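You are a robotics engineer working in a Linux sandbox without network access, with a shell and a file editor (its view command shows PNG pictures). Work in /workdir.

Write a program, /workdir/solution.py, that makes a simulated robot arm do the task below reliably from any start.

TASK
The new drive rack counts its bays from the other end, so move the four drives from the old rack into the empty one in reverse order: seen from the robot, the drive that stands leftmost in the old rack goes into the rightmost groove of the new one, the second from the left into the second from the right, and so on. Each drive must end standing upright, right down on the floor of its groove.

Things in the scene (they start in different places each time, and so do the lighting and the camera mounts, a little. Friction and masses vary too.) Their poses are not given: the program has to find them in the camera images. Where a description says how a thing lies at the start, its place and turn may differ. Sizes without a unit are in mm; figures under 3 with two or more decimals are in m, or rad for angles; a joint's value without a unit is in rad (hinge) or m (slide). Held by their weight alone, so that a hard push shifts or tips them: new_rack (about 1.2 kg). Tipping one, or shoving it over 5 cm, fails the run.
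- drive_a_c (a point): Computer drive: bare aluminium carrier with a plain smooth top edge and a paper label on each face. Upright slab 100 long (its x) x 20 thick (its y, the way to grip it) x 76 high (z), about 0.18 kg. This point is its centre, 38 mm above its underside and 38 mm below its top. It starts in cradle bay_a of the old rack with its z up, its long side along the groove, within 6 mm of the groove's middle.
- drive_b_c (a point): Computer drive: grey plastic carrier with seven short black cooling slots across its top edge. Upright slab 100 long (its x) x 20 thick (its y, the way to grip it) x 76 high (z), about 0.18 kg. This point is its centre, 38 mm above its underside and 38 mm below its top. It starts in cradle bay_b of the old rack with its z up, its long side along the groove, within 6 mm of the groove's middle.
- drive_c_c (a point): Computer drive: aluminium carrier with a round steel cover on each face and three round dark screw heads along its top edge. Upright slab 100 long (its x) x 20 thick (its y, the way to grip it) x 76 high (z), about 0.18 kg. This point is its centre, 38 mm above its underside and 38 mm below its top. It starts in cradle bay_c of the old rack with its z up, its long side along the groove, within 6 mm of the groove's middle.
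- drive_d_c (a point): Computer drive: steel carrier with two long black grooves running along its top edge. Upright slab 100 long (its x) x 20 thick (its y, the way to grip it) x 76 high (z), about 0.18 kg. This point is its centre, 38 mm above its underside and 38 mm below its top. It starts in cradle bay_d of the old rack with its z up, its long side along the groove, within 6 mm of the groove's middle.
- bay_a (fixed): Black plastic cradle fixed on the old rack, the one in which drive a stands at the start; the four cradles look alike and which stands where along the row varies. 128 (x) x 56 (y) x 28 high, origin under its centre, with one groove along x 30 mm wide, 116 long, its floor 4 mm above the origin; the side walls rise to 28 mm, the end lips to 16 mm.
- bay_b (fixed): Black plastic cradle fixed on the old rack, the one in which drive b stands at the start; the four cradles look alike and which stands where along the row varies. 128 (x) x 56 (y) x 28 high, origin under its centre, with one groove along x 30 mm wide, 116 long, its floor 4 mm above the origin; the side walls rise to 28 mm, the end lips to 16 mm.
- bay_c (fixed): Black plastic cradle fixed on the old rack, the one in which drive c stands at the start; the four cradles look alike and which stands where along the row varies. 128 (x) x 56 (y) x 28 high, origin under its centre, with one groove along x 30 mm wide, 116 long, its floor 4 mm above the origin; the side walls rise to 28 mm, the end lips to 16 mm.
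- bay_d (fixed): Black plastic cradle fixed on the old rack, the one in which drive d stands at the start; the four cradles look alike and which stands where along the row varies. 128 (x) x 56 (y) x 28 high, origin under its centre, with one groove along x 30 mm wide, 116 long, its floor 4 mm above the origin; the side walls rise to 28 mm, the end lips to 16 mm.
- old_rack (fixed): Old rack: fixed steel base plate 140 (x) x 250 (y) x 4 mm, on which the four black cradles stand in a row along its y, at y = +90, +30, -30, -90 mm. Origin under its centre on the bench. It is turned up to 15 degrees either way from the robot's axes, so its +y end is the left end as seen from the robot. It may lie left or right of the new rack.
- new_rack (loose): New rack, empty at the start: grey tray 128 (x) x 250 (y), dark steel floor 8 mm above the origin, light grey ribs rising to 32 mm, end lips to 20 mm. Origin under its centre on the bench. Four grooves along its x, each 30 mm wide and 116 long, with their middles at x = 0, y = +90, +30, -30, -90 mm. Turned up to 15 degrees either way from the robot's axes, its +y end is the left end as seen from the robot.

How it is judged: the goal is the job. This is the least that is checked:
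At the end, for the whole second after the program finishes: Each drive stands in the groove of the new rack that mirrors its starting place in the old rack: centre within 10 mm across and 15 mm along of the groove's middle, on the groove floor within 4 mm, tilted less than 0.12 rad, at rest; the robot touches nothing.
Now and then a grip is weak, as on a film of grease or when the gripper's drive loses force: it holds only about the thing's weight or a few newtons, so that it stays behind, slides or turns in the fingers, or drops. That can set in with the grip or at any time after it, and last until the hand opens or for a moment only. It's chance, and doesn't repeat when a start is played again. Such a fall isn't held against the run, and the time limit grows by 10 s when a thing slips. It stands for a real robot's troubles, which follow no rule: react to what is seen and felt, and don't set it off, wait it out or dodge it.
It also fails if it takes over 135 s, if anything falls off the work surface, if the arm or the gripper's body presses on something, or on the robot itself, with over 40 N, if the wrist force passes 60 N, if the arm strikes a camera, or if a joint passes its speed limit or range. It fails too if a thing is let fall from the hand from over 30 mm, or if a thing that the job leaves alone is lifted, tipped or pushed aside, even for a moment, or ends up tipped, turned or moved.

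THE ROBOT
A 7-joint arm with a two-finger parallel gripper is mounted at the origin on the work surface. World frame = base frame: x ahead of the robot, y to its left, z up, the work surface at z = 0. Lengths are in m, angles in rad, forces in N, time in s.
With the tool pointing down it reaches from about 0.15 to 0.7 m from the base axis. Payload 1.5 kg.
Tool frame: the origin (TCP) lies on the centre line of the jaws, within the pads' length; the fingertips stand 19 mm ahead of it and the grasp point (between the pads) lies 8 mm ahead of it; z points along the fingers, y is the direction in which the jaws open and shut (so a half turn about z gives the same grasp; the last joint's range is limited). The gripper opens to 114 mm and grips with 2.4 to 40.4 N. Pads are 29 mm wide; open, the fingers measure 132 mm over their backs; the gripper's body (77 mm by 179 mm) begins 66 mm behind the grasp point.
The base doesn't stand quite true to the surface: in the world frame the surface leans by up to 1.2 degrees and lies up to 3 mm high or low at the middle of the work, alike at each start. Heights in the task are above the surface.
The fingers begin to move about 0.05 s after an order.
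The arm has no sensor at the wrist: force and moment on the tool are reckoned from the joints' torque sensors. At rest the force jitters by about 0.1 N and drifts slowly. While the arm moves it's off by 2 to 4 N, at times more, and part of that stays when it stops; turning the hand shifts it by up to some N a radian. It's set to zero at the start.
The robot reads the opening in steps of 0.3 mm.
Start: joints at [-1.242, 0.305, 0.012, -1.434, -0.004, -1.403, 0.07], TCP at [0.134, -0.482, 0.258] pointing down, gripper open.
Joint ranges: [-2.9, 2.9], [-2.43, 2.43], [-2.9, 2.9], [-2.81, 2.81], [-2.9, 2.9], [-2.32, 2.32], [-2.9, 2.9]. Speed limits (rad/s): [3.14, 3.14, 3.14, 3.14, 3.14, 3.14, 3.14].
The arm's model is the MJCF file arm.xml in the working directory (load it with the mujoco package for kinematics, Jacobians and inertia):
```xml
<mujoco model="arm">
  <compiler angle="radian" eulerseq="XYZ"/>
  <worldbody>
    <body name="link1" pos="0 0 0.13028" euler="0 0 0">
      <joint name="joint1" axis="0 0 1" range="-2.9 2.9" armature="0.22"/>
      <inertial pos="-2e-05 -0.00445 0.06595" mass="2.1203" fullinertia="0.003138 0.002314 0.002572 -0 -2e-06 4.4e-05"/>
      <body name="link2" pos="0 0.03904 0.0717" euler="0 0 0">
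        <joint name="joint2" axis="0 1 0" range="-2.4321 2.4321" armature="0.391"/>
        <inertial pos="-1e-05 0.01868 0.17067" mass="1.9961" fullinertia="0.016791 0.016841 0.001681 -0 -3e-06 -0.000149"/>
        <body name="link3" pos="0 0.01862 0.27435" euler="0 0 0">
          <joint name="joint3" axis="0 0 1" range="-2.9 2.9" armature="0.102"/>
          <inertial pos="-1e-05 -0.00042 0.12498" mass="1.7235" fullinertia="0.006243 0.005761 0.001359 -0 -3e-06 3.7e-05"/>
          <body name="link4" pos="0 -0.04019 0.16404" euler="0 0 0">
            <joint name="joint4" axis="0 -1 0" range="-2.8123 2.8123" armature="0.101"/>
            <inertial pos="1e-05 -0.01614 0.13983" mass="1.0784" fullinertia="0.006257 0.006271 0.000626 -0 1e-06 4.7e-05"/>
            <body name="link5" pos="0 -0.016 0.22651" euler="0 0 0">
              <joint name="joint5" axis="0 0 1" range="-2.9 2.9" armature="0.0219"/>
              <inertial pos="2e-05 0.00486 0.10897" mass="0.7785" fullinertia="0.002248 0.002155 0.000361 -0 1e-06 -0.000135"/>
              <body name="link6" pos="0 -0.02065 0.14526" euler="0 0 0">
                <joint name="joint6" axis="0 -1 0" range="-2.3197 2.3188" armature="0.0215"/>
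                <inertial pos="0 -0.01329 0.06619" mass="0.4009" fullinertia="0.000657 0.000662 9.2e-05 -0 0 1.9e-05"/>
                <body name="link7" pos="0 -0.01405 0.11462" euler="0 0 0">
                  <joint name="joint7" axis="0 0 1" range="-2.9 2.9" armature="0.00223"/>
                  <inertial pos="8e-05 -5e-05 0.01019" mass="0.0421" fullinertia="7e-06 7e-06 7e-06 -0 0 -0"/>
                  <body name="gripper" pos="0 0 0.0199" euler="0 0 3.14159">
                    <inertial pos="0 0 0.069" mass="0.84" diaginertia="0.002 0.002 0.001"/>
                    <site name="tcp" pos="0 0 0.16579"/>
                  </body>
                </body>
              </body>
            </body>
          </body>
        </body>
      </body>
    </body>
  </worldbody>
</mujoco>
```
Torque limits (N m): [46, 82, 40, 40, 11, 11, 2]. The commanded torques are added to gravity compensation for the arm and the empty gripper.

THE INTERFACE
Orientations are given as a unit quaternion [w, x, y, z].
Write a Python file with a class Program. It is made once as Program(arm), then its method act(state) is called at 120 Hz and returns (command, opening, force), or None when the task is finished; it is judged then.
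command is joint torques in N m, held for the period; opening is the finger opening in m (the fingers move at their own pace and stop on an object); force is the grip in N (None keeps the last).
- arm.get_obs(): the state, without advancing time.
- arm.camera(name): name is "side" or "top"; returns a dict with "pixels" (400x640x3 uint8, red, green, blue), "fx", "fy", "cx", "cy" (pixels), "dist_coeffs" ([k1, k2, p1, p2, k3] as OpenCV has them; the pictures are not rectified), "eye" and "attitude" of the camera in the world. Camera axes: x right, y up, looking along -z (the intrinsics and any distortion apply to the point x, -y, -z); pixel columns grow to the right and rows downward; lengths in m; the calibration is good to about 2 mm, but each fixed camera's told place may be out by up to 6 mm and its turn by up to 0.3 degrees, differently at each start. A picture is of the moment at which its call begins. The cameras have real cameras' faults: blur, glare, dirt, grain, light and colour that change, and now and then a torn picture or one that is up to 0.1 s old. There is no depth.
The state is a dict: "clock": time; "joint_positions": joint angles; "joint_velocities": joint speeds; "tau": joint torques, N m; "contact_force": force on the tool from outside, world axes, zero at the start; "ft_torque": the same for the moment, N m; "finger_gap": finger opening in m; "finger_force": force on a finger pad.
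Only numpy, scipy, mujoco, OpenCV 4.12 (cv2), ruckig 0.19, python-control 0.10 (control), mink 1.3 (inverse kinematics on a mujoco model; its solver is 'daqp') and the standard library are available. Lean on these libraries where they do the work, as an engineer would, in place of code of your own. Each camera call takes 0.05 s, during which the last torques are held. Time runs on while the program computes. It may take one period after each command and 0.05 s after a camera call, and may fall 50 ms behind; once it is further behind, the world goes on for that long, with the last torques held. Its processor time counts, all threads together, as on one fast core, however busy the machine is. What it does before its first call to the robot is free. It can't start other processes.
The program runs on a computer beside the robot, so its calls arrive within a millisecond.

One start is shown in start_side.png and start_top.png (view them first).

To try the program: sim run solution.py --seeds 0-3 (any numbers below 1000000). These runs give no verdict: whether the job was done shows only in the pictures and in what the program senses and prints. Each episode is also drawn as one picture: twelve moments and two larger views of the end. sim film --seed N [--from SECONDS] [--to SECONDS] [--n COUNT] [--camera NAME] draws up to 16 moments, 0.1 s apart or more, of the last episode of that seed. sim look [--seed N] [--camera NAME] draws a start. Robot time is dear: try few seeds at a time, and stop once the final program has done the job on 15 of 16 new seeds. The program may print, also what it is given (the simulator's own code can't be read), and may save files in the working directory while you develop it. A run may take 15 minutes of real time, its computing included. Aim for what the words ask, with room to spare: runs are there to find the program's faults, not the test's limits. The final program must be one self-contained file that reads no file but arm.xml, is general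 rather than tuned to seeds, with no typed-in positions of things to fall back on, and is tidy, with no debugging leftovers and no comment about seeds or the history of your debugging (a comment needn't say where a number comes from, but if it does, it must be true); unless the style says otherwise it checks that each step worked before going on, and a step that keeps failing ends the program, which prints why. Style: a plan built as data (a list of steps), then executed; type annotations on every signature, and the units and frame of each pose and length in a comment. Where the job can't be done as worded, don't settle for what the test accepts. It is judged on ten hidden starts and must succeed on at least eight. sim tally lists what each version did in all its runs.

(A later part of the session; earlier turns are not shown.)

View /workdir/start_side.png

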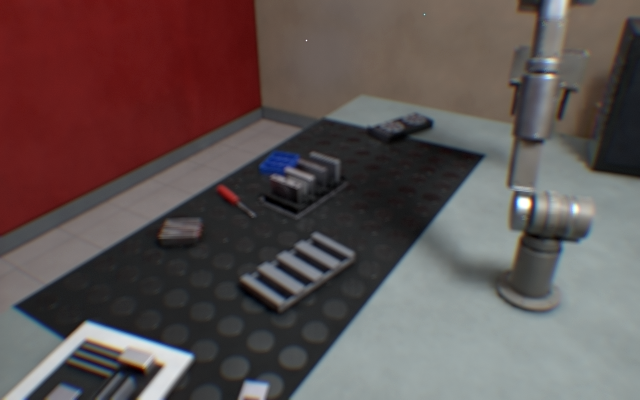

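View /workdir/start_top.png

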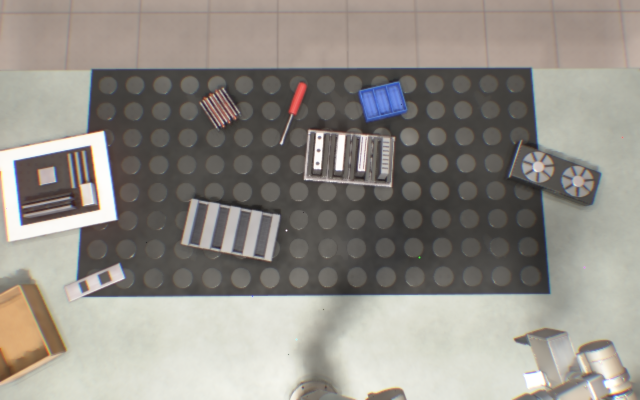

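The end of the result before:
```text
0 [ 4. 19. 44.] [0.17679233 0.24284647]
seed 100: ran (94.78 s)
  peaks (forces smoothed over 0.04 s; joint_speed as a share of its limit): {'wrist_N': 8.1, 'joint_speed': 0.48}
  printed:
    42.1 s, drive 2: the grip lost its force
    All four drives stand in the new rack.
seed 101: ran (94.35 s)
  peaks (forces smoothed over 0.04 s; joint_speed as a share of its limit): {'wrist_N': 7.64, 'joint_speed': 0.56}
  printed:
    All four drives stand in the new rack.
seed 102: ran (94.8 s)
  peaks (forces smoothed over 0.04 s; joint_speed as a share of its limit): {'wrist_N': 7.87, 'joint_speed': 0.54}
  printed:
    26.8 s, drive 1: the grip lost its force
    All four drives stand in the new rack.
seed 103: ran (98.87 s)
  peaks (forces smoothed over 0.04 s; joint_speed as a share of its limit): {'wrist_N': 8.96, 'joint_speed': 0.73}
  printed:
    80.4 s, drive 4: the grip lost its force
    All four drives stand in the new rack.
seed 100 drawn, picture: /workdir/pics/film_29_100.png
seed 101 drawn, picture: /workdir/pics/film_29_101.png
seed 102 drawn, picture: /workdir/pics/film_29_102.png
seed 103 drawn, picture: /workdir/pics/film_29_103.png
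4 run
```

```bash
cd /workdir; md5sum solution.py; sim run solution.py --seeds 104-107; cat > chk.py <<'E'
import sys,subprocess,glob,os,cv2,numpy as np
R=[]
for s in range(int(sys.argv[1]),int(sys.argv[2])+1):
    p=subprocess.run(['sim','look','--seed',str(s),'--camera','top'],capture_output=True,text=True).stdout.split()[-1]
    a=cv2.resize(cv2.imread(p)[105:285,130:490],(760,380),interpolation=2)
    f=cv2.imread(max(glob.glob(f'pics/film_*_{s}.png'),key=os.path.getmtime))
    b=cv2.resize(f[800:1000,95:495],(760,380),interpolation=2)
    c=cv2.resize(f[810:1080,740:1020],(394,380),interpolation=2)
    cv2.putText(a,str(s),(5,25),0,.8,(0,255,255),2);R.append(np.hstack([a,b,c]))
cv2.imwrite(sys.argv[3],np.vstack(R))
E
python chk.py 100 103 m.png; python chk.py 104 107 m2.png
```

View /workdir/m.png

View /workdir/m2.png

```text
e50db967978f8581d976ded4b11a2140  solution.py
seed 104: ran (91.14 s)
  peaks (forces smoothed over 0.04 s; joint_speed as a share of its limit): {'wrist_N': 6.98, 'joint_speed': 0.55}
  printed:
    76.2 s: the grip is not firm; letting go
    All four drives stand in the new rack.
seed 105: ran (84.59 s)
  peaks (forces smoothed over 0.04 s; joint_speed as a share of its limit): {'wrist_N': 8.16, 'joint_speed': 0.49}
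  printed:
    All four drives stand in the new rack.
seed 106: ran (89.18 s)
  peaks (forces smoothed over 0.04 s; joint_speed as a share of its limit): {'wrist_N': 6.07, 'joint_speed': 0.57}
  printed:
    All four drives stand in the new rack.
seed 107: ran (87.33 s)
  peaks (forces smoothed over 0.04 s; joint_speed as a share of its limit): {'wrist_N': 7.16, 'joint_speed': 0.5}
  printed:
    All four drives stand in the new rack.
seed 104 drawn, picture: /workdir/pics/film_33_104.png
seed 105 drawn, picture: /workdir/pics/film_33_105.png
seed 106 drawn, picture: /workdir/pics/film_33_106.png
seed 107 drawn, picture: /workdir/pics/film_33_107.png
4 run
```

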